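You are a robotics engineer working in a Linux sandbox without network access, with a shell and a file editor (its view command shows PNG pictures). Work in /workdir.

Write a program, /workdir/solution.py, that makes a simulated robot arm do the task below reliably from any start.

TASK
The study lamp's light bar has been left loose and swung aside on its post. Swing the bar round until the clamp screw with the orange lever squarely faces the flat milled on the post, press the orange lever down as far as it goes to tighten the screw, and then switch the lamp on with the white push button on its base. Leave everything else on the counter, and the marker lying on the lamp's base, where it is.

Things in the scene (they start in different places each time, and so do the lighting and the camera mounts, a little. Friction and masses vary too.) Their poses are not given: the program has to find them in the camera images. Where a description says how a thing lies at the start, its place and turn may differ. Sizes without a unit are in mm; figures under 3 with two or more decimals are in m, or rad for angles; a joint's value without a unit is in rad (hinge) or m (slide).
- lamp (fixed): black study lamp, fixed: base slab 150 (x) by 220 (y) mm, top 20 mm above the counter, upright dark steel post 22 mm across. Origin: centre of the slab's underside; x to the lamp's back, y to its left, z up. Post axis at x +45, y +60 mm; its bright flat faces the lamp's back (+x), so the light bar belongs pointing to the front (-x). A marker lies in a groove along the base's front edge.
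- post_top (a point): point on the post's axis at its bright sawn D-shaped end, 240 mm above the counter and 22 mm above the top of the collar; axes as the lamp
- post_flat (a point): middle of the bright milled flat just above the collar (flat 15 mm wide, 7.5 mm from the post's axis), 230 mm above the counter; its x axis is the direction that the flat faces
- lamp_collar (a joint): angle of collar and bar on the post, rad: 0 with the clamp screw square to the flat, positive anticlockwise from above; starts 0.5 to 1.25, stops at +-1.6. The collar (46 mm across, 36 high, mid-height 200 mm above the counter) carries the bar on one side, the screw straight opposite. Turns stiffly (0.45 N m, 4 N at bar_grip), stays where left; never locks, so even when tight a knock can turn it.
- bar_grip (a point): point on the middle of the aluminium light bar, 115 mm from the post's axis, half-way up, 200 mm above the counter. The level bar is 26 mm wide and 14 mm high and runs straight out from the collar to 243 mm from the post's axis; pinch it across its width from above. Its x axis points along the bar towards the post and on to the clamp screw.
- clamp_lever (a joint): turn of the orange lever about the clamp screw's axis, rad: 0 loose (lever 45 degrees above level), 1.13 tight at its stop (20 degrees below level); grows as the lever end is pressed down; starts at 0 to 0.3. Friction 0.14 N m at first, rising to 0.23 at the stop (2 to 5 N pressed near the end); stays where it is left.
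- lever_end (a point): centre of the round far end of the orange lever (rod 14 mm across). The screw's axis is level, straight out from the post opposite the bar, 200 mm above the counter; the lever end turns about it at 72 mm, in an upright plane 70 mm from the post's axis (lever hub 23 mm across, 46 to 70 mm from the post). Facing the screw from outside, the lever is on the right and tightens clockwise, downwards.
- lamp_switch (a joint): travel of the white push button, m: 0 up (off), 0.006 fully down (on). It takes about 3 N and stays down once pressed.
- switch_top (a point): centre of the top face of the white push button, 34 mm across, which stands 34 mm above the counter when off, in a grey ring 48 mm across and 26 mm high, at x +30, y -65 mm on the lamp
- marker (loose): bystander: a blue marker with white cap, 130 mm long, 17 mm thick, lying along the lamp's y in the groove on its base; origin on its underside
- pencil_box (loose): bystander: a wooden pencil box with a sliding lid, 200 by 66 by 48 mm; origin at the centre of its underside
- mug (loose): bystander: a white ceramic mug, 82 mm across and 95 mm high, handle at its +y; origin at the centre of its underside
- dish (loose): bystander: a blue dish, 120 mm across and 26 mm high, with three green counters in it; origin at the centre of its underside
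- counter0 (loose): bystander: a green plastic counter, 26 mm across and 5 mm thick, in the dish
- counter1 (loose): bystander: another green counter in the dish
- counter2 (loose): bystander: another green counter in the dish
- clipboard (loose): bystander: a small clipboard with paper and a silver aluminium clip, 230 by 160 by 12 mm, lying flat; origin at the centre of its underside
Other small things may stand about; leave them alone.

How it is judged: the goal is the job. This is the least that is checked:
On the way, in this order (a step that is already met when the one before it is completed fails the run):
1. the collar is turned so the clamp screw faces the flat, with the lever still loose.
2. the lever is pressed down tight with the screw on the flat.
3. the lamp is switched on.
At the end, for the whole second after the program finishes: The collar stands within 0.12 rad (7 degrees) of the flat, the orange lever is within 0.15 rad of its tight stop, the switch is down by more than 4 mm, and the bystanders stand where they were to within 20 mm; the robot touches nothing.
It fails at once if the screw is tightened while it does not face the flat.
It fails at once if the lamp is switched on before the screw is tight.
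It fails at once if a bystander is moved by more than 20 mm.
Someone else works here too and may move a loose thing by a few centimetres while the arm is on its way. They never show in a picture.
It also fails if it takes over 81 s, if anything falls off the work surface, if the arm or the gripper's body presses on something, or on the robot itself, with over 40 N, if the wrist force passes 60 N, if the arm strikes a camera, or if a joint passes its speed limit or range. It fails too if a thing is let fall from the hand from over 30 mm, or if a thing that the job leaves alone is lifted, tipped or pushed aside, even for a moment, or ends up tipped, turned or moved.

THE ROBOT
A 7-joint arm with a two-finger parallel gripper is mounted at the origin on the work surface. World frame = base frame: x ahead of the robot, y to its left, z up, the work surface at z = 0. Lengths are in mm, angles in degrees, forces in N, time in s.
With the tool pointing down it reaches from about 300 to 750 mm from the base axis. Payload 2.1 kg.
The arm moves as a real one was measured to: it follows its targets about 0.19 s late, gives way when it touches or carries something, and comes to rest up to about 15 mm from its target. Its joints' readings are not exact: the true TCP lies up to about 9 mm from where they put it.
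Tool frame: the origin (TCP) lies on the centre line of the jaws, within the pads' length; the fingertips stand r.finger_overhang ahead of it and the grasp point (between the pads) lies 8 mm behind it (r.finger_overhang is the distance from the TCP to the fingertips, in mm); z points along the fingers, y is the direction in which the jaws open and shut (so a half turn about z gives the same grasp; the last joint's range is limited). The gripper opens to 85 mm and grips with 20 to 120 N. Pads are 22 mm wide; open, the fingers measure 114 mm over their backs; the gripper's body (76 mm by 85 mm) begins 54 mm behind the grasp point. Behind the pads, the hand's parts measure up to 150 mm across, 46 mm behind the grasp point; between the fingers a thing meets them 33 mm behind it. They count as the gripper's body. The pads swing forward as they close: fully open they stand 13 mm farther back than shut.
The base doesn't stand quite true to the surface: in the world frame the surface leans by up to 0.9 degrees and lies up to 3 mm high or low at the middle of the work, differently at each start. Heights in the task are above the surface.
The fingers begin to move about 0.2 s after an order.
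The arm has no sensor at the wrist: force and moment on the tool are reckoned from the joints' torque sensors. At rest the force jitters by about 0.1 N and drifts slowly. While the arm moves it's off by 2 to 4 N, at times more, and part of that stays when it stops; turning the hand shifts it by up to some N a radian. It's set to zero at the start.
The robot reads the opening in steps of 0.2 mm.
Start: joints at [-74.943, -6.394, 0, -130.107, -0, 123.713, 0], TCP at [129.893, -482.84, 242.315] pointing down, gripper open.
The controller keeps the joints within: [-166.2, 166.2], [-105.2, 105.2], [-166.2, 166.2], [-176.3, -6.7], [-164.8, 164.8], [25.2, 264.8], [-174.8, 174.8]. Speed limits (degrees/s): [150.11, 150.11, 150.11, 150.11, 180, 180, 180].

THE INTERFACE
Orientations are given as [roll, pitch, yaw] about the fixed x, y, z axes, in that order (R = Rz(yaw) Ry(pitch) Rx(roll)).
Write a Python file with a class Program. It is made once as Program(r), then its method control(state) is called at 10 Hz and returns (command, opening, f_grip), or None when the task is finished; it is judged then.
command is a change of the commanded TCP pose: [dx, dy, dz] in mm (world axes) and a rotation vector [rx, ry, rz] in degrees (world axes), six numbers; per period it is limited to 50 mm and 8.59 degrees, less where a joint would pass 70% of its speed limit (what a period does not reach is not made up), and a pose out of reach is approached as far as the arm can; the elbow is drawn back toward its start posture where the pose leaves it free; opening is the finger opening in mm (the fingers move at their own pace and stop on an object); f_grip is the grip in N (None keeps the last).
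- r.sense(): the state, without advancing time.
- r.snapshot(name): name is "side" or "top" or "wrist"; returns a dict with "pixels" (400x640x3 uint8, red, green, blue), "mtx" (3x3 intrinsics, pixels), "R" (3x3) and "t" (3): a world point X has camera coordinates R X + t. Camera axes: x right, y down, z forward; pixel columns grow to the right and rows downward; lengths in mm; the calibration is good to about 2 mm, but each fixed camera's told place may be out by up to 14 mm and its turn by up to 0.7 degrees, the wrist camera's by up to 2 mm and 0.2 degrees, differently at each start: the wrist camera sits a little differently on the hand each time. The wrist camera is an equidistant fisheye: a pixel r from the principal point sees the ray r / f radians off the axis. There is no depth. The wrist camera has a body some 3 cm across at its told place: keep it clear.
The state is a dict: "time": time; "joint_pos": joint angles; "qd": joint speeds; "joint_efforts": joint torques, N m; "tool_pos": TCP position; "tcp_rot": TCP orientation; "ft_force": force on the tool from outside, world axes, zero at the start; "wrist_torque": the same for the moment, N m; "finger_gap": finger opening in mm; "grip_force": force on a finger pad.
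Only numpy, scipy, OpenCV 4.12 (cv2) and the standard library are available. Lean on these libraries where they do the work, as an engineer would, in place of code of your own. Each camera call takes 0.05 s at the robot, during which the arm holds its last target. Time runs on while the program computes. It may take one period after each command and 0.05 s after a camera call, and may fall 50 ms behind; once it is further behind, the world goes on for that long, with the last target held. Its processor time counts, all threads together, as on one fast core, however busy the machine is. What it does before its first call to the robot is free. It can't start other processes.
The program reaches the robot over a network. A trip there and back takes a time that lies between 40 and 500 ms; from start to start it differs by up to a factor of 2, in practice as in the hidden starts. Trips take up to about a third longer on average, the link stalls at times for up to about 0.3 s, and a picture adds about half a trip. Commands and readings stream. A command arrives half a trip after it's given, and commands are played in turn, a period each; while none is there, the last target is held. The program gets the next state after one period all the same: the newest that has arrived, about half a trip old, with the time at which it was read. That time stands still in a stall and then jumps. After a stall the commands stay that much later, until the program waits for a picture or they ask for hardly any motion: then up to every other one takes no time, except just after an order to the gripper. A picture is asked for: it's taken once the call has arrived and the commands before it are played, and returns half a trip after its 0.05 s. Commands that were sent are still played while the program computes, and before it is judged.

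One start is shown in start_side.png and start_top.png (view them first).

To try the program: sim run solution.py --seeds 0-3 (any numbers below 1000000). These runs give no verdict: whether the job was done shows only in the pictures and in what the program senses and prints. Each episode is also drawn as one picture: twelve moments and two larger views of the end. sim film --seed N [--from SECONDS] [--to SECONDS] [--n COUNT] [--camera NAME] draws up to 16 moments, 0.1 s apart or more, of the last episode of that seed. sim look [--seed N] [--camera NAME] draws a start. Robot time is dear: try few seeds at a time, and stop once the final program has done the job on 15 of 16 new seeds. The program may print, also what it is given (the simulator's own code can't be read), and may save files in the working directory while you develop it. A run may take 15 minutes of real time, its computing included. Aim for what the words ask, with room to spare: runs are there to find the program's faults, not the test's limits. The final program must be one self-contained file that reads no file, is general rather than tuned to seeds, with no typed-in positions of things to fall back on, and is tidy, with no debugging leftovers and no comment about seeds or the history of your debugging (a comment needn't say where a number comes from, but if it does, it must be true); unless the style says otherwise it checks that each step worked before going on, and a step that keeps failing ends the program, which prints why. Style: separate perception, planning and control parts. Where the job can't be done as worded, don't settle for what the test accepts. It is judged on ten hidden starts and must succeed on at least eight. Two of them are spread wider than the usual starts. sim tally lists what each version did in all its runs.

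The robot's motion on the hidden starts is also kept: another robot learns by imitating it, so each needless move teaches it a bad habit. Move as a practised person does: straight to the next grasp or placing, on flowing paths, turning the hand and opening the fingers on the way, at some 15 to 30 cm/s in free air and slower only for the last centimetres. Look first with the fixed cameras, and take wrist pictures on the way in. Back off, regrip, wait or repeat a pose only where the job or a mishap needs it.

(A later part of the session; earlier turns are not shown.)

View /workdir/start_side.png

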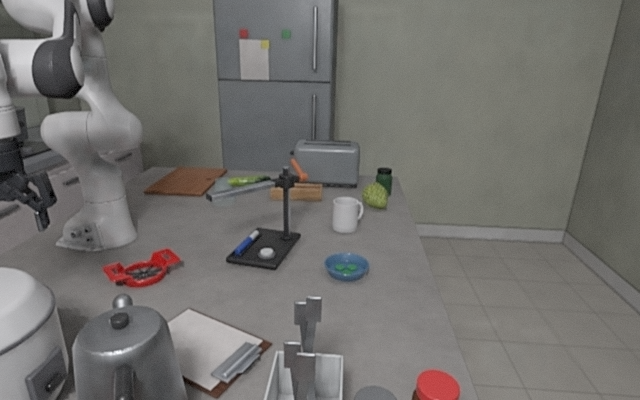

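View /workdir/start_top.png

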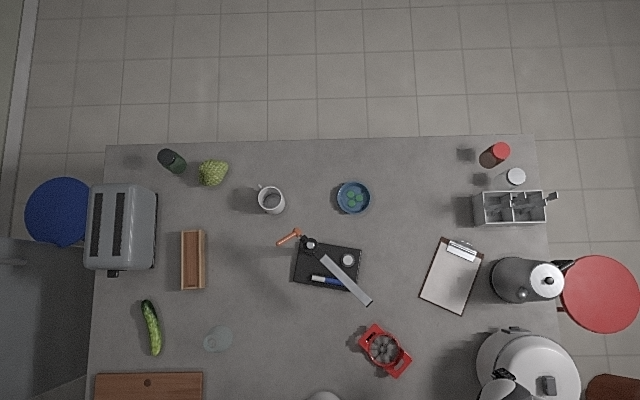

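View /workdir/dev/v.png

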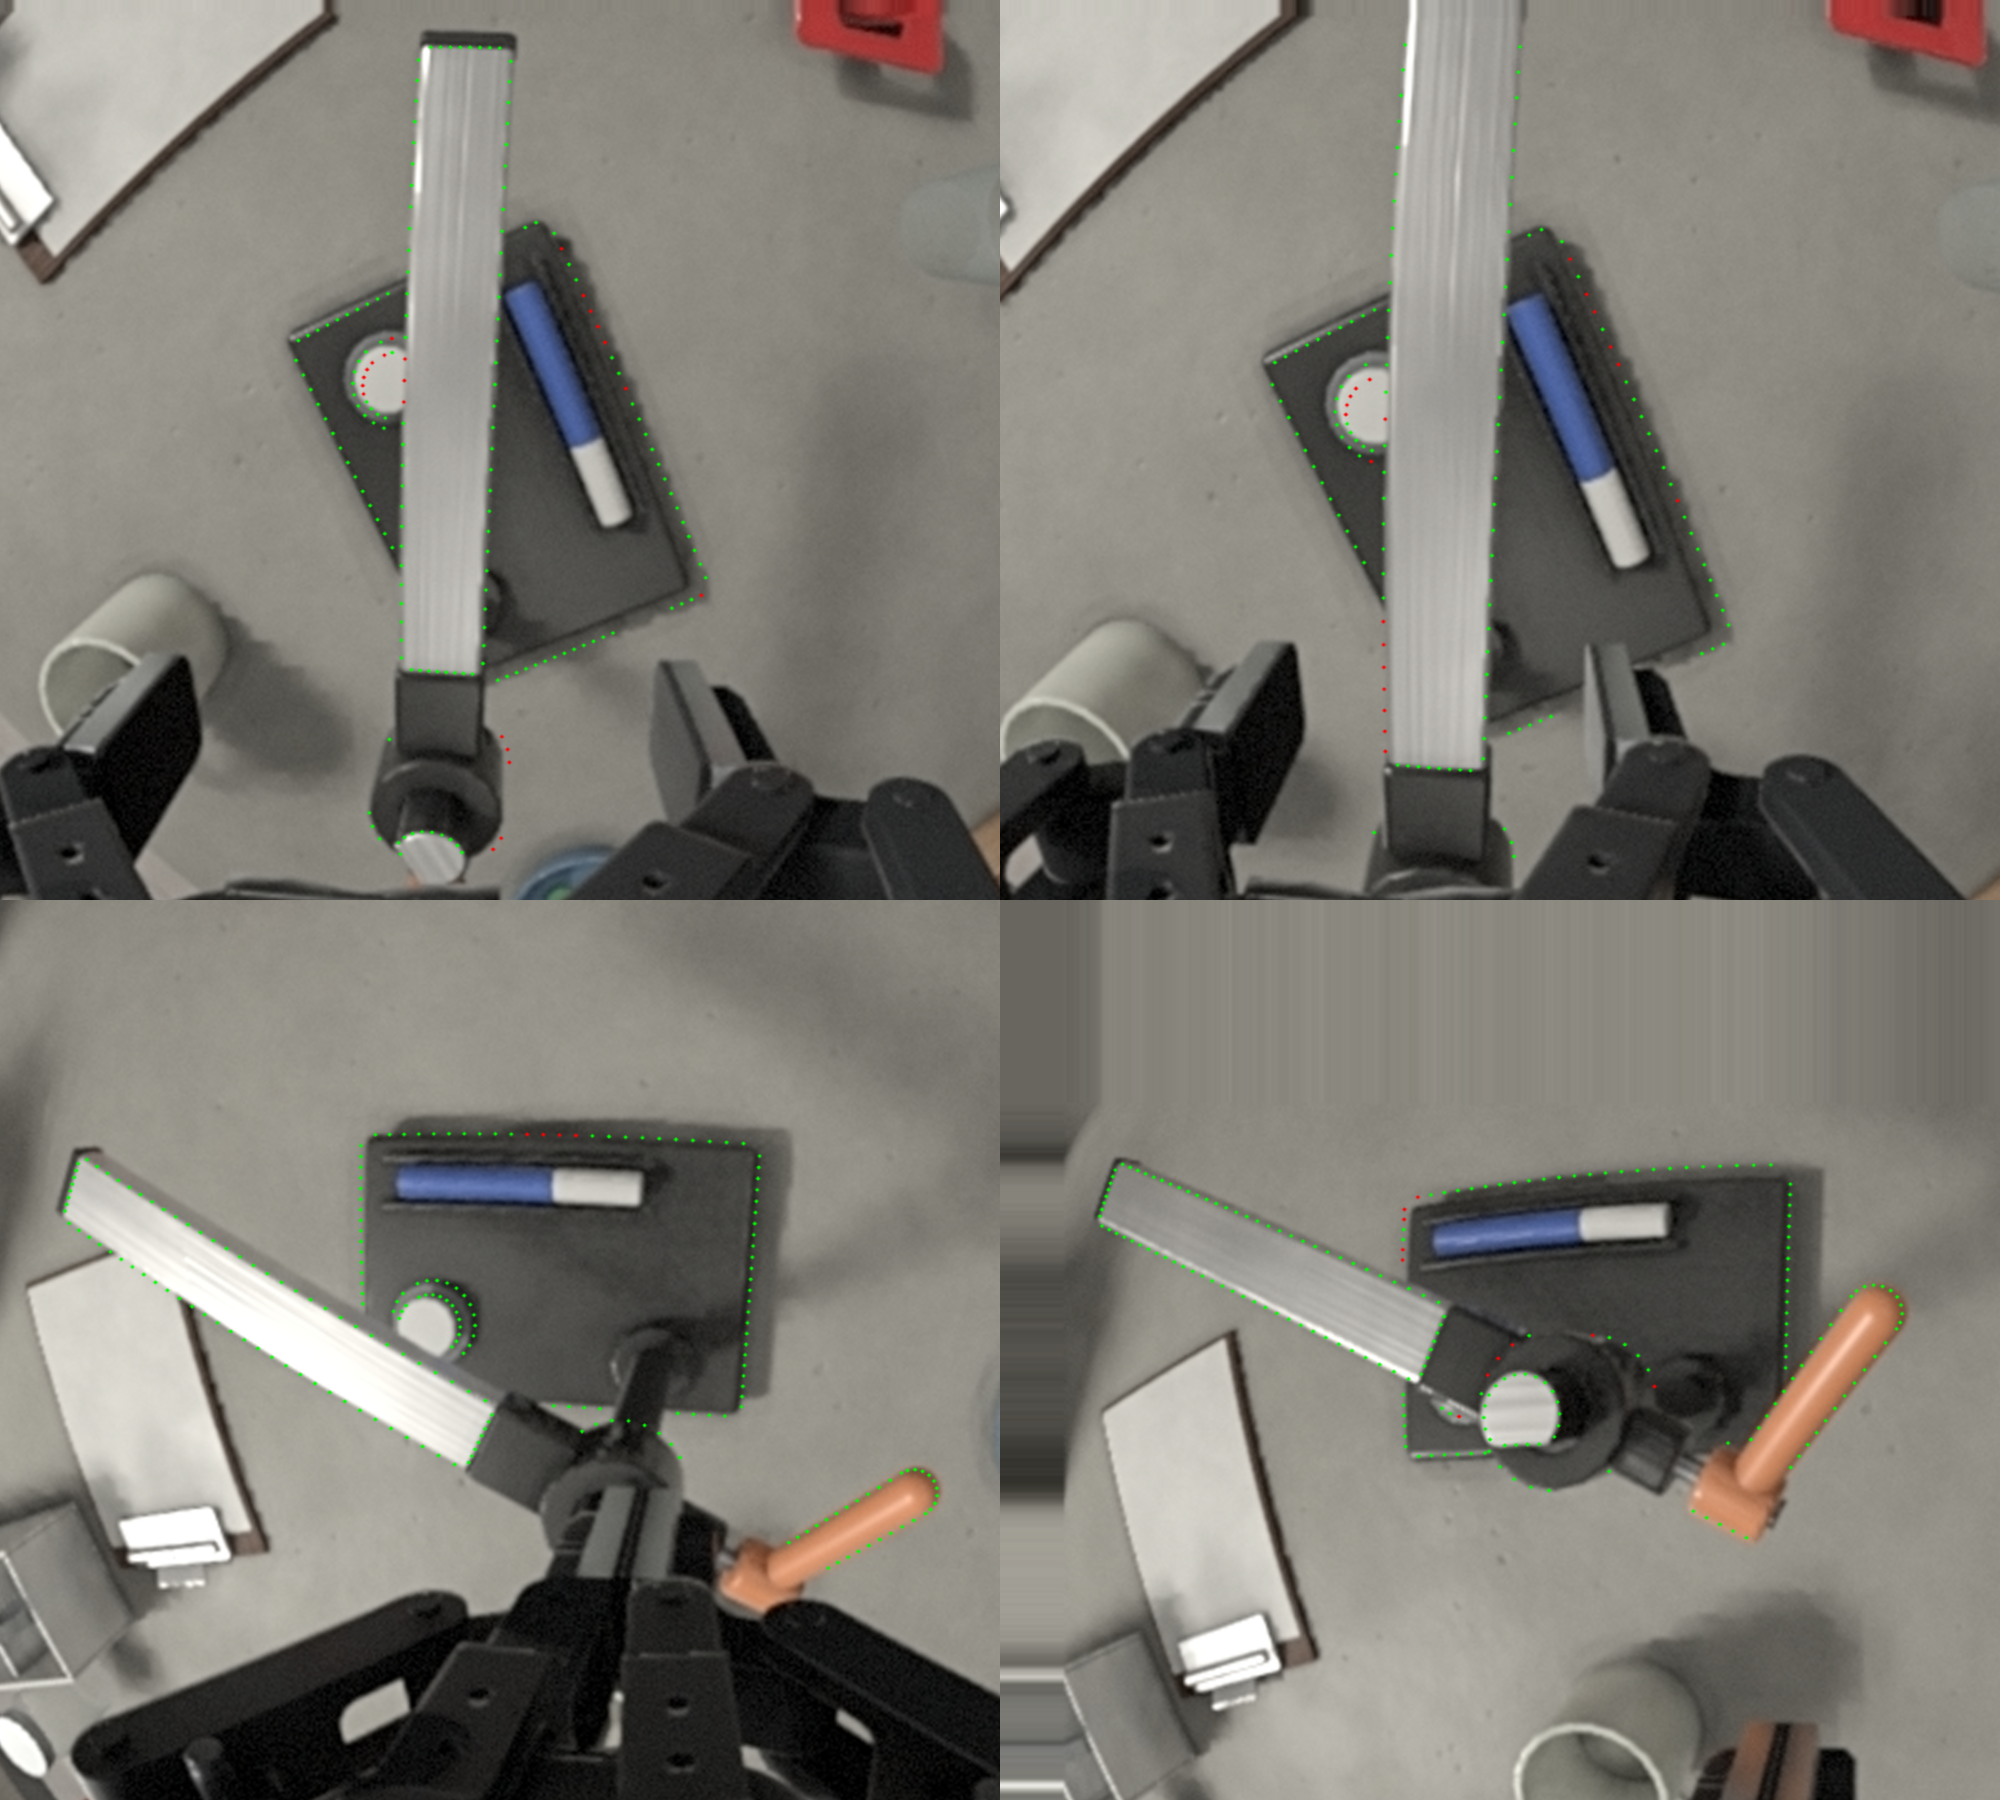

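```bash
cd /workdir; cp dev/a_percep.py solution.py; python3 - <<'E'
s=open('solution.py').read()
def rep(a,b):
    global s
    assert s.count(a)==1,a
    s=s.replace(a,b)
rep("""    return candidates[np.clip(contrast, -0.1, 0.3).sum(axis=0).argmax()]
""","""    return candidates[(outline.noise ** -2 @ np.clip(contrast, -0.1, 0.5)).argmax()]
""")
rep("""        targets = pixels + offsets[:, None] * normals
""","""        found &= (outline.part != "ring") | (reach <= 2.0)  # a wider search meets the button's rim
        targets = pixels + offsets[:, None] * normals
""")
rep("""    candidates = [lamp._replace(collar=angle) for angle in np.arange(-1.6, 1.61, 0.025)]

    def shade_along(frame, points, shade):
        return view.sample(view.project(np.array([c.to_world(frame, points)
                                                  for c in candidates])), shade)
""","""    candidates = [lamp._replace(collar=angle, x=lamp.x - aside * np.sin(lamp.yaw + angle),
                                y=lamp.y + aside * np.cos(lamp.yaw + angle))
                  for angle in np.arange(-1.6, 1.61, 0.03) for aside in np.linspace(-12.0, 12.0, 5)]
    rotations, origins = map(np.array, zip(*(c.frames() for c in candidates)))

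    def shade_along(frame, points, shade):
        world = points @ rotations[:, frame].transpose(0, 2, 1) + origins[:, frame, None]
        return view.sample(view.project(world), shade)
""")
rep("""    return fit_lamp(view, best_candidate(view, lamp, candidates, 5.0), spread, (9.0, 5.0, 3.0, 2.0))
""","""    rough = fit_lamp(view, best_candidate(view, lamp, candidates, 5.0), spread, (9.0, 4.0)).lamp
    # The slab's shadow can capture the fit: tilting about the collar slides the base off it.
    tilts = np.linspace(-0.03, 0.03, 11)
    candidates = [rough._replace(tilt_x=a, tilt_y=b) for a in tilts for b in tilts]
    return fit_lamp(view, best_candidate(view, rough, candidates, 1.5), spread, (3.0, 2.0))
""")
s+='''

def confirmed(sighting, *parts):
    """Whether the picture bears out the fitted lamp on all the named parts."""
    return all(sighting.support.get(part, 0.0) >= 0.5 for part in parts)


# ------------------------------------------------------------------------------------------------
# Planning. A hand pose is [x, y, z, yaw, lean]: the fingers point down, leaning towards the yaw.
# ------------------------------------------------------------------------------------------------

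PERIOD = 0.1
FREE_SPEED, SWING_SPEED, NEAR_SPEED, PRESS_SPEED = 280.0, 170.0, 70.0, 20.0
ACCELERATION = 600.0
TURN_RADIUS = 210.0  # a turn of the hand counts as travel along a circle of this radius
HOVER_HEIGHT = 100.0  # of the TCP above the collar: clear of the post and the raised lever
GRIP_DEPTH = 6.0  # of the TCP below the bar's middle
PAD_THICKNESS = 7.0
PRESS_RADIUS = 62.0  # from the screw's axis to the middle of the shut fingertips
UPRIGHT_REACH, MAX_LEAN = 700.0, 0.4


def hand_rotation(pose):
    return Rotation.from_euler("xyz", [np.pi, -pose[4], pose[3]])


def curve(*poses):
    """A smooth path from the first pose to the last that cuts the corners at those between."""
    degree = min(2, len(poses) - 1)
    knots = np.pad(np.linspace(0.0, 1.0, len(poses) - degree + 1), degree, mode="edge")
    return BSpline(knots, np.array(poses), degree)(np.linspace(0.0, 1.0, 120))


def timed(*legs, end_speed=0.0):
    """One pose per period along consecutive (path, top speed) legs, without halting between."""
    path = np.vstack([legs[0][0][:1]] + [leg[1:] for leg, _ in legs])
    limit = np.concatenate([[0.0]] + [np.full(len(leg) - 1, speed) for leg, speed in legs])
    limit[-1] = end_speed
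    moves = np.diff(path, axis=0)
    steps = np.maximum(np.linalg.norm(moves[:, :3], axis=1),
                       TURN_RADIUS * np.linalg.norm(moves[:, 3:], axis=1)) + 1e-6
    along = np.r_[0.0, np.cumsum(steps)]
    speed = np.sqrt((limit ** 2 + 2.0 * ACCELERATION * np.abs(along[:, None] - along)).min(axis=1))
    times = np.r_[0.0, np.cumsum(2.0 * steps / (speed[:-1] + speed[1:]))]
    ticks = np.linspace(0.0, times[-1], int(np.ceil(times[-1] / PERIOD)) + 1)
    return interp1d(times, path, axis=0)(ticks[1:])


def raised(pose, height):
    return pose + [0.0, 0.0, height, 0.0, 0.0]


def level_with(pose, other):
    return raised(pose, other[2] - pose[2])


class Planner:
    """Timed hand paths for each step, from the pose where the hand is now."""

    def __init__(self, finger_overhang):
        self.overhang = finger_overhang

    @staticmethod
    def pose_at(lamp, frame, point, lean=0.0):
        """The hand at a point of the lamp, its jaws opening along that frame's y."""
        yaw = lamp.yaw + (lamp.collar if frame == COLLAR else 0.0)
        return np.r_[lamp.to_world(frame, np.asarray(point, float)), yaw, lean]

    def bar_pose(self, lamp):
        return self.pose_at(lamp, COLLAR, [-BAR_GRIP, 0.0, -GRIP_DEPTH])

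    def lever_pose(self, lamp, angle):
        """Shut fingertips resting on the lever at the given angle; leaning where it is far off."""
        distance = np.hypot(*lamp.to_world(COLLAR, ROD_END)[:2])
        lean = np.clip((distance - UPRIGHT_REACH) / 250.0, 0.0, MAX_LEAN)
        sin, cos = np.sin(LEVER_LOOSE_SLOPE - angle), np.cos(LEVER_LOOSE_SLOPE - angle)
        x = np.interp(PRESS_RADIUS, [ROD_ROOT[1], ROD_END[1]], [ROD_ROOT[0], ROD_END[0]])
        y = PRESS_RADIUS * cos - ROD_RADIUS * sin - PAD_THICKNESS * np.sign(sin) * (1.0 - cos)
        z = PRESS_RADIUS * sin + ROD_RADIUS * cos + PAD_THICKNESS * abs(sin)
        tcp = [x - self.overhang * np.sin(lean), y, z + self.overhang * np.cos(lean)]
        return self.pose_at(lamp, COLLAR, tcp, lean)

    def button_pose(self, lamp):
        return self.pose_at(lamp, BASE, BUTTON_TOP + self.overhang * Z)

    def over_bar(self, start, lamp):
        hover = raised(self.bar_pose(lamp), HOVER_HEIGHT + GRIP_DEPTH)
        climb = raised(level_with(0.75 * start + 0.25 * hover, hover), 20.0)
        return timed((curve(start, climb, raised(0.9 * hover + 0.1 * climb, 25.0), hover),
                      FREE_SPEED))

    def onto_bar(self, start, lamp):
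        grip = self.bar_pose(lamp)
        near = raised(grip, 15.0)
        return timed((curve(start, raised(grip, 65.0), near), FREE_SPEED),
                     (curve(near, grip), NEAR_SPEED))

    @staticmethod
    def swing(start, lamp, angle):
        """Carry the hand round the post's axis by the given angle."""
        axis = lamp.frames()[0][BASE][:, 2]
        path = [np.r_[lamp.origin + turn(axis, a) @ (start[:3] - lamp.origin), start[3] + a, start[4]]
                for a in np.linspace(0.0, angle, 80)]
        return timed((np.array(path), SWING_SPEED))

    def over_lever(self, start, lamp):
        touch = self.lever_pose(lamp, 0.0)
        hover = self.pose_at(lamp, COLLAR, [55.0, 35.0, HOVER_HEIGHT + 5.0], lean=touch[4])
        climb = raised(level_with(start, hover), 5.0)
        return timed((curve(start, climb, (climb + hover) / 2.0, hover), FREE_SPEED))

    def press_lever(self, start, lamp, overtravel):
        """Follow the lever's arc, so that the fingertips do not drag the collar round."""
        angles = np.linspace(min(lamp.lever, LEVER_STOP) - 0.15, LEVER_STOP, 60)
        stroke = np.array([self.lever_pose(lamp, angle) for angle in angles])
        above = level_with(stroke[0], (start + stroke[0]) / 2.0)
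        return timed((curve(start, above, stroke[0]), NEAR_SPEED), (stroke, NEAR_SPEED),
                     (curve(stroke[-1], raised(stroke[-1], -overtravel)), NEAR_SPEED),
                     end_speed=PRESS_SPEED)

    def past_screw(self, start, lamp):
        """Lift off the lever and pass over its hub, to where lever and button are both in view."""
        lookout = self.pose_at(lamp, BASE, [55.0, -90.0, 60.0])
        climb = raised(level_with(start, lookout), 10.0)
        return timed((curve(start, climb, raised(0.7 * lookout + 0.3 * climb, 8.0), lookout),
                      FREE_SPEED))

    def press_button(self, start, lamp, overtravel):
        touch = self.button_pose(lamp)
        near = raised(touch, 15.0)
        corner = raised(level_with(touch, start), -20.0)
        return timed((curve(start, corner, raised(touch, 90.0), near), FREE_SPEED),
                     (curve(near, raised(touch, -BUTTON_TRAVEL - overtravel)), 0.7 * NEAR_SPEED),
                     end_speed=PRESS_SPEED)

    def off_button(self, start, lamp):
        """Lift off the button, so that it comes out from behind the fingers."""
        clear = self.pose_at(lamp, BASE, BUTTON_TOP + [15.0, 0.0, 100.0])
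        return timed((curve(start, raised(start, 50.0), clear), FREE_SPEED))

    @staticmethod
    def lift(start, height):
        return timed((curve(start, raised(start, height)), FREE_SPEED))


def collar_in_hand(lamp, position):
    """The collar's angle when the bar passes through the given TCP position."""
    x, y, _ = (lamp.origin - position) @ lamp.frames()[0][BASE]
    return np.arctan2(y, x)


# ------------------------------------------------------------------------------------------------
# Control. Actions are generators that yield one command per period.
# ------------------------------------------------------------------------------------------------

OPEN_GAP, SHUT_GAP, GRIP_FORCE = 60.0, 0.0, 40.0
SWING_LEAD = 0.04  # the arm gives way by about this much against the collar's friction
SWING_TOLERANCE, COLLAR_TOLERANCE, LEVER_TOLERANCE = 0.025, 0.06, 0.1
LEVER_FORCE, BUTTON_FORCE = 9.0, 6.0
ATTEMPTS = 3


class Arm:
    """Keeps the commanded pose and the newest readings, and turns poses into commands."""

    def __init__(self, state):
        self.state = state
        self.pose = np.r_[state["tool_pos"], np.radians(state["tcp_rot"][2]), 0.0]
        self.opening = OPEN_GAP

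    @property
    def position(self):
        return np.asarray(self.state["tool_pos"], float)

    @property
    def upward_force(self):
        return self.state["ft_force"][2]

    def step_to(self, pose):
        rotation = hand_rotation(pose) * hand_rotation(self.pose).inv()
        command = np.r_[pose[:3] - self.pose[:3], rotation.as_rotvec(degrees=True)]
        self.pose = pose
        return command, self.opening, GRIP_FORCE

    def follow(self, poses):
        for pose in poses:
            yield self.step_to(pose)

    def hold_until(self, condition, timeout):
        for _ in range(round(timeout / PERIOD)):
            if condition():
                return True
            yield self.step_to(self.pose)
        return condition()

    def is_still(self):
        return np.abs(self.state["qd"]).max() < 4.0

    def holds_bar(self):
        return (abs(self.state["finger_gap"] - 2.0 * BAR_HALF_WIDTH) < 5.0
                and self.state["grip_force"] > GRIP_FORCE / 4.0)

    def press(self, poses, force, extra_depth):
        """Follow a stroke and creep on down until it meets the force; tells whether it did."""
        unloaded = self.upward_force
        depths = np.arange(0.0, extra_depth, PRESS_SPEED * PERIOD)[1:]
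        for pose in poses:
            if self.upward_force - unloaded > 2.0 * force:
                return False
            yield self.step_to(pose)
        for depth in depths:
            if self.upward_force - unloaded > force:
                return True
            yield self.step_to(raised(poses[-1], -depth))
        return (yield from self.hold_until(lambda: self.upward_force - unloaded > force, 0.8))


class Program:
    """Runs the job's three steps in order, going on only when the last one is seen to be done."""

    def __init__(self, r):
        self.robot = r
        self.planner = Planner(r.finger_overhang)
        self.arm = Arm(r.sense())
        self.lamp = None
        self.commands = self.job()

    def control(self, state):
        self.arm.state = state
        try:
            return next(self.commands, None)
        except StepFailed as reason:
            print(f"Stopped: {reason}.")
            return None

    def look(self, camera, locate, *parts):
        """Update the lamp from a picture in which the named parts must be recognised."""
        for _ in range(ATTEMPTS):
            shot = self.robot.snapshot(camera)
            self.arm.state = self.robot.sense()
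            sighting = locate(View(shot, self.arm.state["finger_gap"] if camera == "wrist" else None))
            if confirmed(sighting, *parts):
                self.lamp = sighting.lamp
                return
        raise StepFailed(f"the {camera} camera cannot make out the lamp's {' and '.join(parts)}")

    def job(self):
        self.look("top", locate_from_above, "slab", "bar")
        yield from self.align_collar()
        yield from self.tighten_screw()
        yield from self.switch_on()

    def align_collar(self):
        arm, planner = self.arm, self.planner
        for _ in range(ATTEMPTS):
            arm.opening = OPEN_GAP
            yield from arm.follow(planner.over_bar(arm.pose, self.lamp))
            self.look("wrist", lambda view: locate_from_wrist(view, self.lamp), "slab", "bar")
            yield from self.swing_bar()
            yield from arm.follow(planner.over_lever(arm.pose, self.lamp))
            self.look("wrist", lambda view: track_from_wrist(view, self.lamp, "collar"), "slab", "bar")
            if abs(self.lamp.collar) < COLLAR_TOLERANCE:
                return
        raise StepFailed(f"the screw stays {np.degrees(self.lamp.collar):.0f} degrees off the flat")

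    def swing_bar(self):
        """Pinch the bar, carry it round to the lamp's front and let go."""
        arm, planner = self.arm, self.planner
        descent = planner.onto_bar(arm.pose, self.lamp)
        yield from arm.follow(descent[:-1])
        arm.opening = SHUT_GAP
        yield from arm.follow(descent[-1:])
        if (yield from arm.hold_until(arm.holds_bar, 2.0)):
            remaining = self.lamp.collar + np.copysign(SWING_LEAD, self.lamp.collar)
            for _ in range(ATTEMPTS):
                yield from arm.follow(planner.swing(arm.pose, self.lamp, -remaining))
                yield from arm.hold_until(lambda: not arm.is_still(), 0.4)
                yield from arm.hold_until(arm.is_still, 1.5)
                remaining = collar_in_hand(self.lamp, arm.position)
                if abs(remaining) < SWING_TOLERANCE:
                    break
            self.lamp = self.lamp._replace(collar=remaining)
        arm.opening = OPEN_GAP
        yield from arm.hold_until(lambda: not arm.holds_bar(), 0.2)

    def tighten_screw(self):
        arm, planner = self.arm, self.planner
        arm.opening = SHUT_GAP
        felt = yield from arm.press(planner.press_lever(arm.pose, self.lamp, 4.0), LEVER_FORCE, 24.0)
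        yield from arm.follow(planner.past_screw(arm.pose, self.lamp))
        self.look("wrist", lambda view: track_from_wrist(view, self.lamp, "lever"), "bar", "lever")
        if not felt or self.lamp.lever < LEVER_STOP - LEVER_TOLERANCE:
            raise StepFailed("the lever does not reach its stop")

    def switch_on(self):
        arm, planner = self.arm, self.planner
        felt = yield from arm.press(planner.press_button(arm.pose, self.lamp, 0.0), BUTTON_FORCE, 24.0)
        yield from arm.follow(planner.off_button(arm.pose, self.lamp))
        self.look("wrist", lambda view: track_from_wrist(view, self.lamp, "switch"), "button")
        if not felt:
            raise StepFailed("the button does not stay down")
'''
open('solution.py','w').write(s)
E
cat > dev/wrap.txt <<'E'


import pickle as _pk
_Base=Program
class _R:
    def __init__(s,r,o): s.r=r; s.o=o; s.finger_overhang=r.finger_overhang
    def sense(s): return s.r.sense()
    def snapshot(s,n):
        d=s.r.snapshot(n); s.o.shots.append(dict(d,name=n,state=s.r.sense(),prior=None if s.o.lamp is None else tuple(s.o.lamp))); return d
_conf=confirmed
def confirmed(s,*p):
    l=s.lamp
    print('%.1f %.1f %.1f tilt %.2f %.2f yaw %.2f col %.2f lev %.3f sw %.1f | '%(l.x,l.y,l.z,*np.degrees([l.tilt_x,l.tilt_y,l.yaw,l.collar]),l.lever,l.switch)+' '.join('%s %.2f'%(k[:4],v) for k,v in sorted(s.support.items())))
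    return _conf(s,*p)
class Program(_Base):
    def __init__(s,r):
        s.shots=[]; s.log=[]; super().__init__(_R(r,s))
    def control(s,st):
        c=super().control(st); s.log.append((st,s.arm.pose.copy(),s.arm.opening,len(s.shots)))
        if c is None:
            n='r_%d'%(int(s.shots[0]['pixels'].sum())%100000); print(n)
            _pk.dump(dict(log=s.log,shots=s.shots,lamp=tuple(s.lamp or ())),open('/workdir/dev/data/%s.pkl'%n,'wb'))
        return c
E
cat > dev/go.sh <<'E'
cd /workdir; cat solution.py dev/wrap.txt > dev/logged.py; sim run dev/logged.py --seeds $1
E
cat > dev/lg.py <<'E'
import pickle,sys,numpy as np
from scipy.spatial.transform import Rotation as Ro
np.set_printoptions(suppress=True,precision=1,linewidth=200,floatmode='fixed')
d=pickle.load(open('dev/data/%s.pkl'%sys.argv[1],'rb')); a,b=map(float,sys.argv[2:4])
L=d['shots'][min(3,len(d['shots'])-1)]['prior']; R=Ro.from_euler('z',L[5]).as_matrix(); o=np.array(L[:3])
for st,p,g,n in d['log']:
    if a<=st['time']<=b: print('%.2f'%st['time'],n,(p[:3]-o)@R,(st['tool_pos']-o)@R,'%.1f %.1f'%(np.degrees(p[3]-L[5]),st['tcp_rot'][2]-np.degrees(L[5])),st['ft_force']@R,'%d %.1f %.0f qd %.0f'%(g,st['finger_gap'],st['grip_force'],abs(st['qd']).max()))
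E
bash dev/go.sh 0
```

```text
seed 0: ran (16.42 s, 0.4 s of it while the program computed)
  peaks (forces smoothed over 0.04 s; joint_speed as a share of its limit): {'wrist_N': 11.99, 'joint_speed': 0.34}
  printed:
    627.7 -69.6 201.7 tilt 0.59 0.23 yaw -19.94 col 64.28 lev 0.230 sw -0.0 | bar 0.95 butt 1.00 coll 0.80 hub 1.00 leve 1.00 post 1.00 ring 1.00 slab 0.99
    623.2 -79.5 201.7 tilt 1.33 -0.63 yaw -19.33 col 63.82 lev 0.230 sw -0.0 | bar 0.87 butt 0.60 coll 0.80 ring 1.00 slab 0.93
    624.0 -80.2 206.2 tilt 0.55 -0.15 yaw -18.72 col -1.32 lev 0.291 sw -0.0 | bar 0.52 butt 0.58 coll 0.53 hub 0.71 leve 1.00 post 1.00 ring 0.62 slab 0.95
    622.2 -82.9 202.7 tilt 0.31 0.02 yaw -18.75 col -0.49 lev 1.187 sw -0.0 | bar 0.21 butt 1.00 coll 0.37 hub 0.50 leve 1.00 post 0.95 ring 0.92 slab 0.98
    622.1 -83.0 202.2 tilt 0.20 0.00 yaw -19.02 col -0.24 lev 1.185 sw -0.0 | bar 0.33 butt 1.00 coll 0.35 hub 0.50 leve 0.97 post 0.85 ring 0.92 slab 0.99
    622.1 -83.0 202.3 tilt 0.19 0.01 yaw -18.96 col -0.24 lev 1.186 sw -0.0 | bar 0.33 butt 1.00 coll 0.35 hub 0.50 leve 0.97 post 0.85 ring 0.96 slab 0.99
    Stopped: the wrist camera cannot make out the lamp's bar and lever.
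    r_20143
seed 0 drawn, picture: /workdir/pics/film_4_0.png
1 run
```

```bash
cd /workdir; python3 dev/lg.py r_20143 3.5 20
cat > dev/re.py <<'E'
E
rm dev/re.py; cat > dev/replay.py <<'E'
import sys,pickle,glob,time; sys.path[:0]=['dev','.']
import solution as M; from viz import *
ims=[]
for f in sys.argv[1:]:
    d=pickle.load(open('dev/data/%s.pkl'%f,'rb')); print(f)
    for i,sh in enumerate(d['shots'][:5]):
        if i==0: print(fmt(M.locate_from_above(M.View(sh)))); continue
        v=M.View(sh,sh['state']['finger_gap']); l=M.Lamp(*sh['prior'])
        s=M.locate_from_wrist(v,l) if i==1 else M.track_from_wrist(v,l,['collar','lever','switch'][i-2])
        print(fmt(s)); ims.append(draw(M,sh,v,s.lamp,2,(1000,800)))
cv2.imwrite('dev/v.png',tile(ims,2))
E
python3 dev/replay.py r_20143
```

View /workdir/dev/v.png

```text
3.52 2 [-52.3 -93.8  84.1] [-56.9 -88.0  90.4] 63.1 62.0 [-5.4 -6.9 -0.1] 60 60.0 0 qd 1
3.62 2 [-52.5 -96.5  70.4] [-56.3 -88.3  91.1] 63.1 62.1 [-4.9 -7.2 -1.0] 60 60.0 0 qd 1
3.72 2 [-52.7 -99.3  51.1] [-56.0 -88.4  91.5] 63.2 62.1 [-4.7 -6.9 -1.2] 60 60.0 0 qd 0
3.82 2 [ -52.8 -101.2   29.7] [-56.0 -88.6  91.5] 63.2 62.1 [-4.2 -7.0 -1.0] 60 60.0 0 qd 2
3.92 2 [ -52.8 -102.0   13.6] [-56.0 -89.6  90.5] 63.2 62.1 [-4.4 -6.4 -0.3] 60 60.0 0 qd 5
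4.02 2 [ -52.9 -102.1    3.0] [-55.6 -91.3  86.0] 63.2 62.1 [-4.5 -5.4  1.1] 60 60.0 0 qd 10
4.12 2 [ -52.9 -102.1   -3.9] [-54.7 -93.9  74.8] 63.2 62.1 [-2.6 -7.1  1.1] 60 60.0 0 qd 21
4.22 2 [ -52.9 -102.1  -10.5] [-54.1 -96.8  56.9] 63.2 62.1 [-2.4 -6.4  0.9] 60 60.0 0 qd 27
4.32 2 [ -52.9 -102.1  -13.3] [-54.3 -99.1  35.4] 63.2 62.1 [-4.4 -6.7 -0.9] 0 60.0 0 qd 27
4.42 2 [ -52.9 -102.1  -13.3] [ -54.9 -100.3   15.7] 63.2 62.2 [-3.8 -6.4 -1.1] 0 60.0 0 qd 21
4.52 2 [ -52.9 -102.1  -13.3] [ -55.3 -100.4    1.4] 63.2 62.2 [-3.7 -7.5 -0.3] 0 60.0 0 qd 14
4.62 2 [ -52.9 -102.1  -13.3] [ -55.2 -100.1   -7.2] 63.2 62.3 [-4.6 -7.2 -0.3] 0 60.0 0 qd 9
4.72 2 [ -52.9 -102.1  -13.3] [-55.2 -99.8 -11.9] 63.2 62.4 [-3.6 -6.7  0.3] 0 60.0 0 qd 5
4.82 2 [ -52.9 -102.1  -13.3] [-55.3 -99.6 -13.9] 63.2 62.4 [-3.7 -7.1 -0.5] 0 50.5 0 qd 4
4.92 2 [ -52.9 -102.1  -13.3] [-55.1 -99.7 -14.1] 63.2 62.4 [-3.6 -6.9 -0.1] 0 35.6 0 qd 4
5.02 2 [ -54.3 -101.4  -13.3] [-55.1 -99.7 -14.0] 62.4 62.5 [-5.0 -7.5  2.5] 0 25.5 41 qd 4
5.12 2 [-58.1 -99.3 -13.2] [-55.0 -99.7 -14.0] 60.2 62.6 [-6.5 -7.3  3.0] 0 25.5 41 qd 4
5.22 2 [-64.4 -95.4 -13.2] [-55.0 -99.7 -14.0] 56.6 62.6 [-6.6 -7.3  3.4] 0 25.5 41 qd 3
5.31 2 [-71.6 -90.3 -13.0] [-55.0 -99.7 -14.0] 52.2 62.6 [-6.5 -7.2  3.2] 0 25.5 40 qd 3
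5.42 2 [-78.3 -84.6 -12.9] [-55.0 -99.8 -14.0] 47.8 62.6 [-6.5 -7.1  3.1] 0 25.5 40 qd 4
5.52 2 [-84.6 -78.4 -12.8] [-55.1 -99.7 -14.0] 43.4 62.4 [-3.9 -8.1  1.7] 0 25.5 41 qd 6
5.62 2 [-90.4 -71.8 -12.6] [-56.4 -99.0 -14.0] 39.0 61.2 [-6.9 -7.9  4.2] 0 25.5 44 qd 20
5.72 2 [-95.7 -64.7 -12.5] [-61.3 -96.3 -13.9] 34.6 58.6 [-4.1 -8.1  2.7] 0 25.5 43 qd 39
5.82 2 [-100.5  -57.2  -12.3] [-67.7 -92.1 -13.9] 30.2 54.8 [-6.1 -8.0  2.4] 0 25.5 42 qd 46
5.91 2 [-104.6  -49.4  -12.1] [-73.8 -87.5 -13.8] 25.7 50.9 [-5.4 -8.7  2.8] 0 25.5 41 qd 49
6.02 2 [-108.1  -41.3  -11.9] [-80.9 -81.3 -13.7] 21.3 46.2 [-6.3 -7.7  1.9] 0 25.5 40 qd 51
6.12 2 [-111.0  -33.0  -11.7] [-87.0 -74.9 -13.6] 16.9 41.7 [-5.6 -7.9  1.2] 0 25.5 40 qd 51
6.22 2 [-113.3  -24.4  -11.5] [-92.6 -68.1 -13.5] 12.5 37.3 [-4.9 -8.5  1.7] 0 25.5 40 qd 52
6.32 2 [-114.9  -15.7  -11.3] [-97.6 -60.8 -13.4] 8.1 32.8 [-6.5 -7.0  2.3] 0 25.5 39 qd 52
6.42 2 [-115.8   -7.0  -11.1] [-102.1  -53.3  -13.4] 3.7 28.3 [-7.3 -7.6  1.8] 0 25.5 40 qd 53
6.52 2 [-116.0    0.4  -10.9] [-105.9  -45.3  -13.3] 0.1 23.8 [-6.4 -6.7  1.3] 0 25.5 39 qd 53
6.62 2 [-116.0    4.8  -10.8] [-109.1  -37.2  -13.2] -2.1 19.4 [-7.0 -5.5  1.0] 0 25.5 40 qd 54
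6.72 2 [-115.9    6.3  -10.7] [-111.7  -28.8  -13.1] -2.9 15.0 [-6.8 -5.4  0.9] 0 25.5 40 qd 54
6.82 2 [-115.9    6.3  -10.7] [-113.6  -20.3  -13.1] -2.9 10.5 [-6.8 -5.5  0.7] 0 25.5 40 qd 54
6.92 2 [-115.9    6.3  -10.7] [-114.9  -11.9  -13.0] -2.9 6.2 [-4.6 -4.4 -1.1] 0 25.5 40 qd 49
7.02 2 [-115.9    6.3  -10.7] [-115.4   -4.9  -12.9] -2.9 2.7 [-3.2 -4.5 -3.9] 0 25.5 40 qd 37
7.12 2 [-115.9    6.3  -10.7] [-115.5   -0.2  -12.9] -2.9 0.4 [-2.9 -3.2 -3.1] 0 25.5 40 qd 21
7.22 2 [-115.9    6.3  -10.7] [-115.5    2.1  -12.9] -2.9 -0.8 [-2.4 -2.6 -3.0] 0 25.5 40 qd 9
7.32 2 [-115.9    6.3  -10.7] [-115.5    3.0  -12.9] -2.9 -1.3 [-1.7 -3.6 -3.3] 60 25.5 40 qd 3
7.42 2 [-115.9    6.3  -10.7] [-115.5    3.3  -12.9] -2.9 -1.4 [-1.8 -3.9 -3.3] 60 25.5 40 qd 1
7.52 2 [-115.9    6.4   -7.5] [-115.5    3.4  -12.9] -2.9 -1.5 [-1.4 -3.6 -3.3] 60 25.5 40 qd 2
7.62 2 [-115.8    6.4   -0.1] [-115.5    3.4  -12.9] -2.9 -1.5 [-1.4 -3.4 -3.3] 60 25.5 40 qd 2
7.71 2 [-115.4    6.4   13.1] [-115.5    3.4  -12.9] -2.9 -1.5 [-1.4 -3.4 -3.4] 60 25.5 40 qd 3
7.82 2 [-114.2    6.6   31.6] [-115.5    3.6  -13.0] -2.9 -1.9 [-2.7 -2.7 -0.5] 60 35.0 0 qd 5
7.92 2 [-111.0    7.1   55.2] [-115.8    4.4  -13.0] -2.9 -2.1 [-2.8 -2.0 -0.5] 60 49.9 0 qd 3
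8.02 2 [-103.8    8.1   80.5] [-115.5    5.2  -12.4] -2.8 -2.2 [-3.3 -2.4 -0.7] 60 59.8 0 qd 3
8.12 2 [-88.4  10.4 101.2] [-113.4    5.9   -8.6] -2.6 -2.2 [-3.8 -2.1 -1.6] 60 60.0 0 qd 6
8.22 2 [-63.1  14.1 104.9] [-111.6    6.0    1.1] -2.4 -2.3 [-4.7 -2.1 -1.7] 60 60.0 0 qd 19
8.32 2 [-37.1  18.0 104.2] [-109.3    5.9   18.1] -2.1 -2.3 [-4.0 -2.3 -1.6] 60 60.0 0 qd 29
8.42 2 [-11.1  21.8 103.4] [-105.8    6.2   41.7] -1.8 -2.4 [-4.7 -2.8 -1.3] 60 60.0 0 qd 35
8.52 2 [ 12.4  25.3 102.7] [-99.4   7.3  68.9] -1.6 -2.4 [-4.7 -3.5 -0.5] 60 60.0 0 qd 35
8.62 2 [ 30.8  28.0 102.2] [-88.2   9.7  93.8] -1.4 -2.5 [-4.7 -3.2  0.2] 60 60.0 0 qd 37
8.72 2 [ 43.8  30.0 101.8] [-72.0  13.0 109.7] -1.3 -2.6 [-4.6 -2.6  0.9] 60 60.0 0 qd 40
8.82 2 [ 51.6  31.1 101.6] [-50.8  16.6 114.4] -1.2 -2.6 [-6.2 -1.6  0.4] 60 60.0 0 qd 45
8.92 2 [ 54.3  31.5 101.5] [-26.5  20.2 111.5] -1.2 -2.6 [-4.6 -2.6  0.6] 60 60.0 0 qd 50
9.02 3 [55.8 32.5 99.3] [ -2.2  23.8 105.4] -1.2 -2.5 [-5.0 -2.8 -1.3] 0 60.0 0 qd 50
9.51 3 [59.0 34.8 94.0] [52.9 33.2 94.9] -1.2 -2.1 [-3.5 -2.5 -1.9] 0 60.0 0 qd 5
9.61 3 [61.9 36.9 88.3] [53.4 33.6 96.5] -1.3 -2.0 [-4.4 -3.1 -0.9] 0 60.0 0 qd 2
9.71 3 [64.5 38.7 82.3] [53.6 33.9 97.7] -1.3 -2.0 [-4.1 -3.6 -1.1] 0 60.0 0 qd 1
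9.81 3 [66.5 40.1 76.0] [53.7 34.0 97.9] -1.3 -2.0 [-3.8 -3.7 -0.7] 0 60.0 0 qd 1
9.91 3 [68.0 41.1 69.5] [53.9 34.4 96.5] -1.3 -2.0 [-4.0 -3.4  0.8] 0 49.3 0 qd 3
10.01 3 [68.8 41.7 62.8] [54.4 35.5 92.9] -1.3 -1.9 [-4.8 -3.5 -0.3] 0 34.4 0 qd 6
10.11 3 [69.0 43.4 56.7] [55.2 36.9 87.4] -1.3 -1.8 [-4.4 -1.6  1.4] 0 19.3 0 qd 7
10.21 3 [69.1 47.6 51.4] [56.0 38.4 80.9] -1.3 -1.7 [-4.3 -2.9 -0.4] 0 4.1 0 qd 8
10.31 3 [69.2 51.3 45.7] [57.5 39.7 74.1] -1.3 -1.6 [-3.7 -2.6  0.7] 0 0.0 0 qd 7
10.41 3 [69.2 54.4 39.7] [59.3 40.7 67.4] -1.3 -1.6 [-4.2 -1.7  0.0] 0 0.0 0 qd 6
10.51 3 [69.3 56.9 33.5] [61.2 41.7 61.2] -1.3 -1.5 [-4.6 -1.8  0.1] 0 0.0 0 qd 6
10.61 3 [69.3 58.8 27.0] [62.7 43.4 55.5] -1.3 -1.4 [-3.3 -2.5  0.5] 0 0.0 0 qd 5
10.71 3 [69.3 60.0 20.4] [63.7 46.6 50.3] -1.3 -1.2 [-4.0 -2.8  0.9] 0 0.0 0 qd 5
10.81 3 [69.4 60.7 13.6] [64.4 50.5 45.3] -1.3 -1.0 [-4.8 -3.8  2.4] 0 -0.0 1 qd 4
10.91 3 [69.4 60.6  6.9] [64.5 53.0 41.2] -1.3 -0.9 [-5.0 -3.2  2.1] 0 -0.0 1 qd 3
11.01 3 [69.3 59.7  0.2] [64.5 55.1 37.2] -1.3 -0.9 [-4.9 -3.2  1.7] 0 -0.0 1 qd 5
11.11 3 [69.3 59.6 -4.5] [64.6 57.4 32.3] -1.3 -0.9 [-5.8 -3.9  2.1] 0 -0.0 1 qd 7
11.21 3 [69.3 59.6 -6.5] [64.6 59.5 26.5] -1.3 -0.8 [-5.7 -2.6  2.6] 0 -0.0 1 qd 8
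11.30 3 [69.3 59.6 -8.5] [64.5 61.0 20.6] -1.3 -0.8 [-6.5 -2.3  3.1] 0 0.0 2 qd 8
11.41 3 [ 69.3  59.6 -10.5] [64.5 62.3 13.3] -1.3 -0.8 [-5.6 -1.4  3.2] 0 0.0 2 qd 9
11.51 3 [ 69.3  59.6 -12.5] [64.6 62.8  7.3] -1.3 -0.7 [-5.9 -1.0  3.3] 0 -0.0 2 qd 7
11.61 3 [ 69.3  59.6 -14.5] [64.5 62.8  2.7] -1.3 -0.7 [-6.1 -0.8  4.0] 0 -0.0 2 qd 5
11.71 3 [ 69.3  59.6 -16.5] [64.5 62.7 -0.2] -1.3 -0.7 [-5.0 -0.9  3.7] 0 -0.0 2 qd 3
11.80 3 [ 69.3  59.6 -18.5] [64.5 62.6 -1.9] -1.3 -0.7 [-4.9 -0.7  3.5] 0 -0.0 2 qd 2
11.90 3 [ 69.3  59.6 -20.5] [64.4 62.4 -3.3] -1.3 -0.7 [-4.4 -0.9  3.3] 0 -0.0 2 qd 2
12.01 3 [ 69.3  59.6 -22.5] [64.4 62.2 -5.0] -1.3 -0.7 [-4.9 -1.3  3.1] 0 -0.0 2 qd 2
12.11 3 [ 69.3  59.6 -24.5] [64.4 62.0 -6.7] -1.3 -0.7 [-5.2 -1.0  4.1] 0 -0.0 2 qd 2
12.21 3 [ 69.3  59.6 -26.5] [64.4 61.8 -8.1] -1.3 -0.8 [-7.3 -1.3  7.4] 0 -0.0 4 qd 1
12.31 3 [ 69.3  59.6 -26.5] [64.4 61.8 -8.1] -1.3 -0.8 [-7.7 -1.2  7.1] 0 -0.0 4 qd 1
12.41 3 [ 69.3  59.5 -23.5] [64.4 61.8 -8.1] -1.3 -0.7 [-7.9 -1.3  7.7] 0 -0.0 4 qd 1
12.50 3 [ 69.3  59.4 -15.2] [64.4 61.8 -8.3] -1.3 -0.7 [-8.0 -1.3  9.0] 0 -0.0 5 qd 1
12.60 3 [69.2 58.5 -1.2] [64.4 61.8 -8.4] -1.3 -0.7 [-8.5 -1.3 10.2] 0 -0.0 5 qd 0
12.71 3 [69.0 55.7 18.2] [64.5 61.8 -8.4] -1.3 -0.7 [-8.7 -1.3 10.5] 0 -0.0 5 qd 1
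12.81 3 [68.2 48.0 42.1] [64.4 61.8 -8.4] -1.2 -0.7 [-8.6 -1.0 10.5] 0 -0.0 5 qd 0
12.91 3 [66.6 31.0 62.7] [64.5 61.8 -8.0] -1.1 -0.7 [-8.0 -1.2  7.0] 0 -0.0 4 qd 0
13.01 3 [64.2  5.4 69.6] [64.7 61.8 -7.3] -0.8 -0.7 [-6.0 -0.8  1.5] 0 -0.0 1 qd 1
13.11 3 [ 61.6 -21.6  69.0] [67.3 60.8 -4.2] -0.6 -0.8 [-4.4 -1.5 -1.9] 0 0.0 0 qd 7
13.21 3 [ 59.2 -46.6  66.9] [71.2 57.0  6.2] -0.4 -1.2 [-3.4 -2.3 -3.1] 0 0.0 0 qd 18
13.31 3 [ 57.4 -65.9  64.1] [72.9 49.3 25.1] -0.2 -1.5 [-4.5 -1.2 -2.0] 0 0.0 0 qd 27
13.41 3 [ 56.1 -79.7  61.5] [72.8 34.3 47.0] -0.1 -1.4 [-4.9  0.5  0.2] 0 0.0 0 qd 22
13.51 3 [ 55.3 -87.8  59.7] [71.7 10.4 63.1] -0.0 -1.3 [-4.4 -0.5  0.9] 0 0.0 0 qd 24
13.61 3 [ 55.0 -90.6  59.1] [ 71.3 -18.4  69.9] 0.0 -1.2 [-4.0 -1.5  0.6] 0 0.0 0 qd 27
13.71 6 [ 55.0 -90.6  59.1] [ 70.5 -46.8  68.3] 0.0 -1.1 [-3.3 -2.5 -0.5] 0 0.0 0 qd 24
r_20143
627.7 -69.6 201.7 tilt 0.59 0.23 yaw -19.94 col 64.28 lev 0.230 sw -0.0 | bar 0.95 butt 1.00 coll 0.80 hub 1.00 leve 1.00 post 1.00 ring 1.00 slab 0.99
623.2 -79.5 201.7 tilt 1.33 -0.63 yaw -19.33 col 63.82 lev 0.230 sw -0.0 | bar 0.87 butt 0.60 coll 0.80 ring 1.00 slab 0.93
624.0 -80.2 206.2 tilt 0.55 -0.15 yaw -18.72 col -1.32 lev 0.291 sw -0.0 | bar 0.52 butt 0.58 coll 0.53 hub 0.71 leve 1.00 post 1.00 ring 0.62 slab 0.95
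622.2 -82.9 202.7 tilt 0.31 0.02 yaw -18.75 col -0.49 lev 1.187 sw -0.0 | bar 0.21 butt 1.00 coll 0.37 hub 0.50 leve 1.00 post 0.95 ring 0.92 slab 0.98
622.1 -83.0 202.1 tilt 0.23 0.02 yaw -18.98 col 0.15 lev 0.283 sw -3.6 | bar 0.33 butt 1.00 coll 0.41 hub 0.71 leve 0.00 post 0.85 ring 0.92 slab 0.99
```

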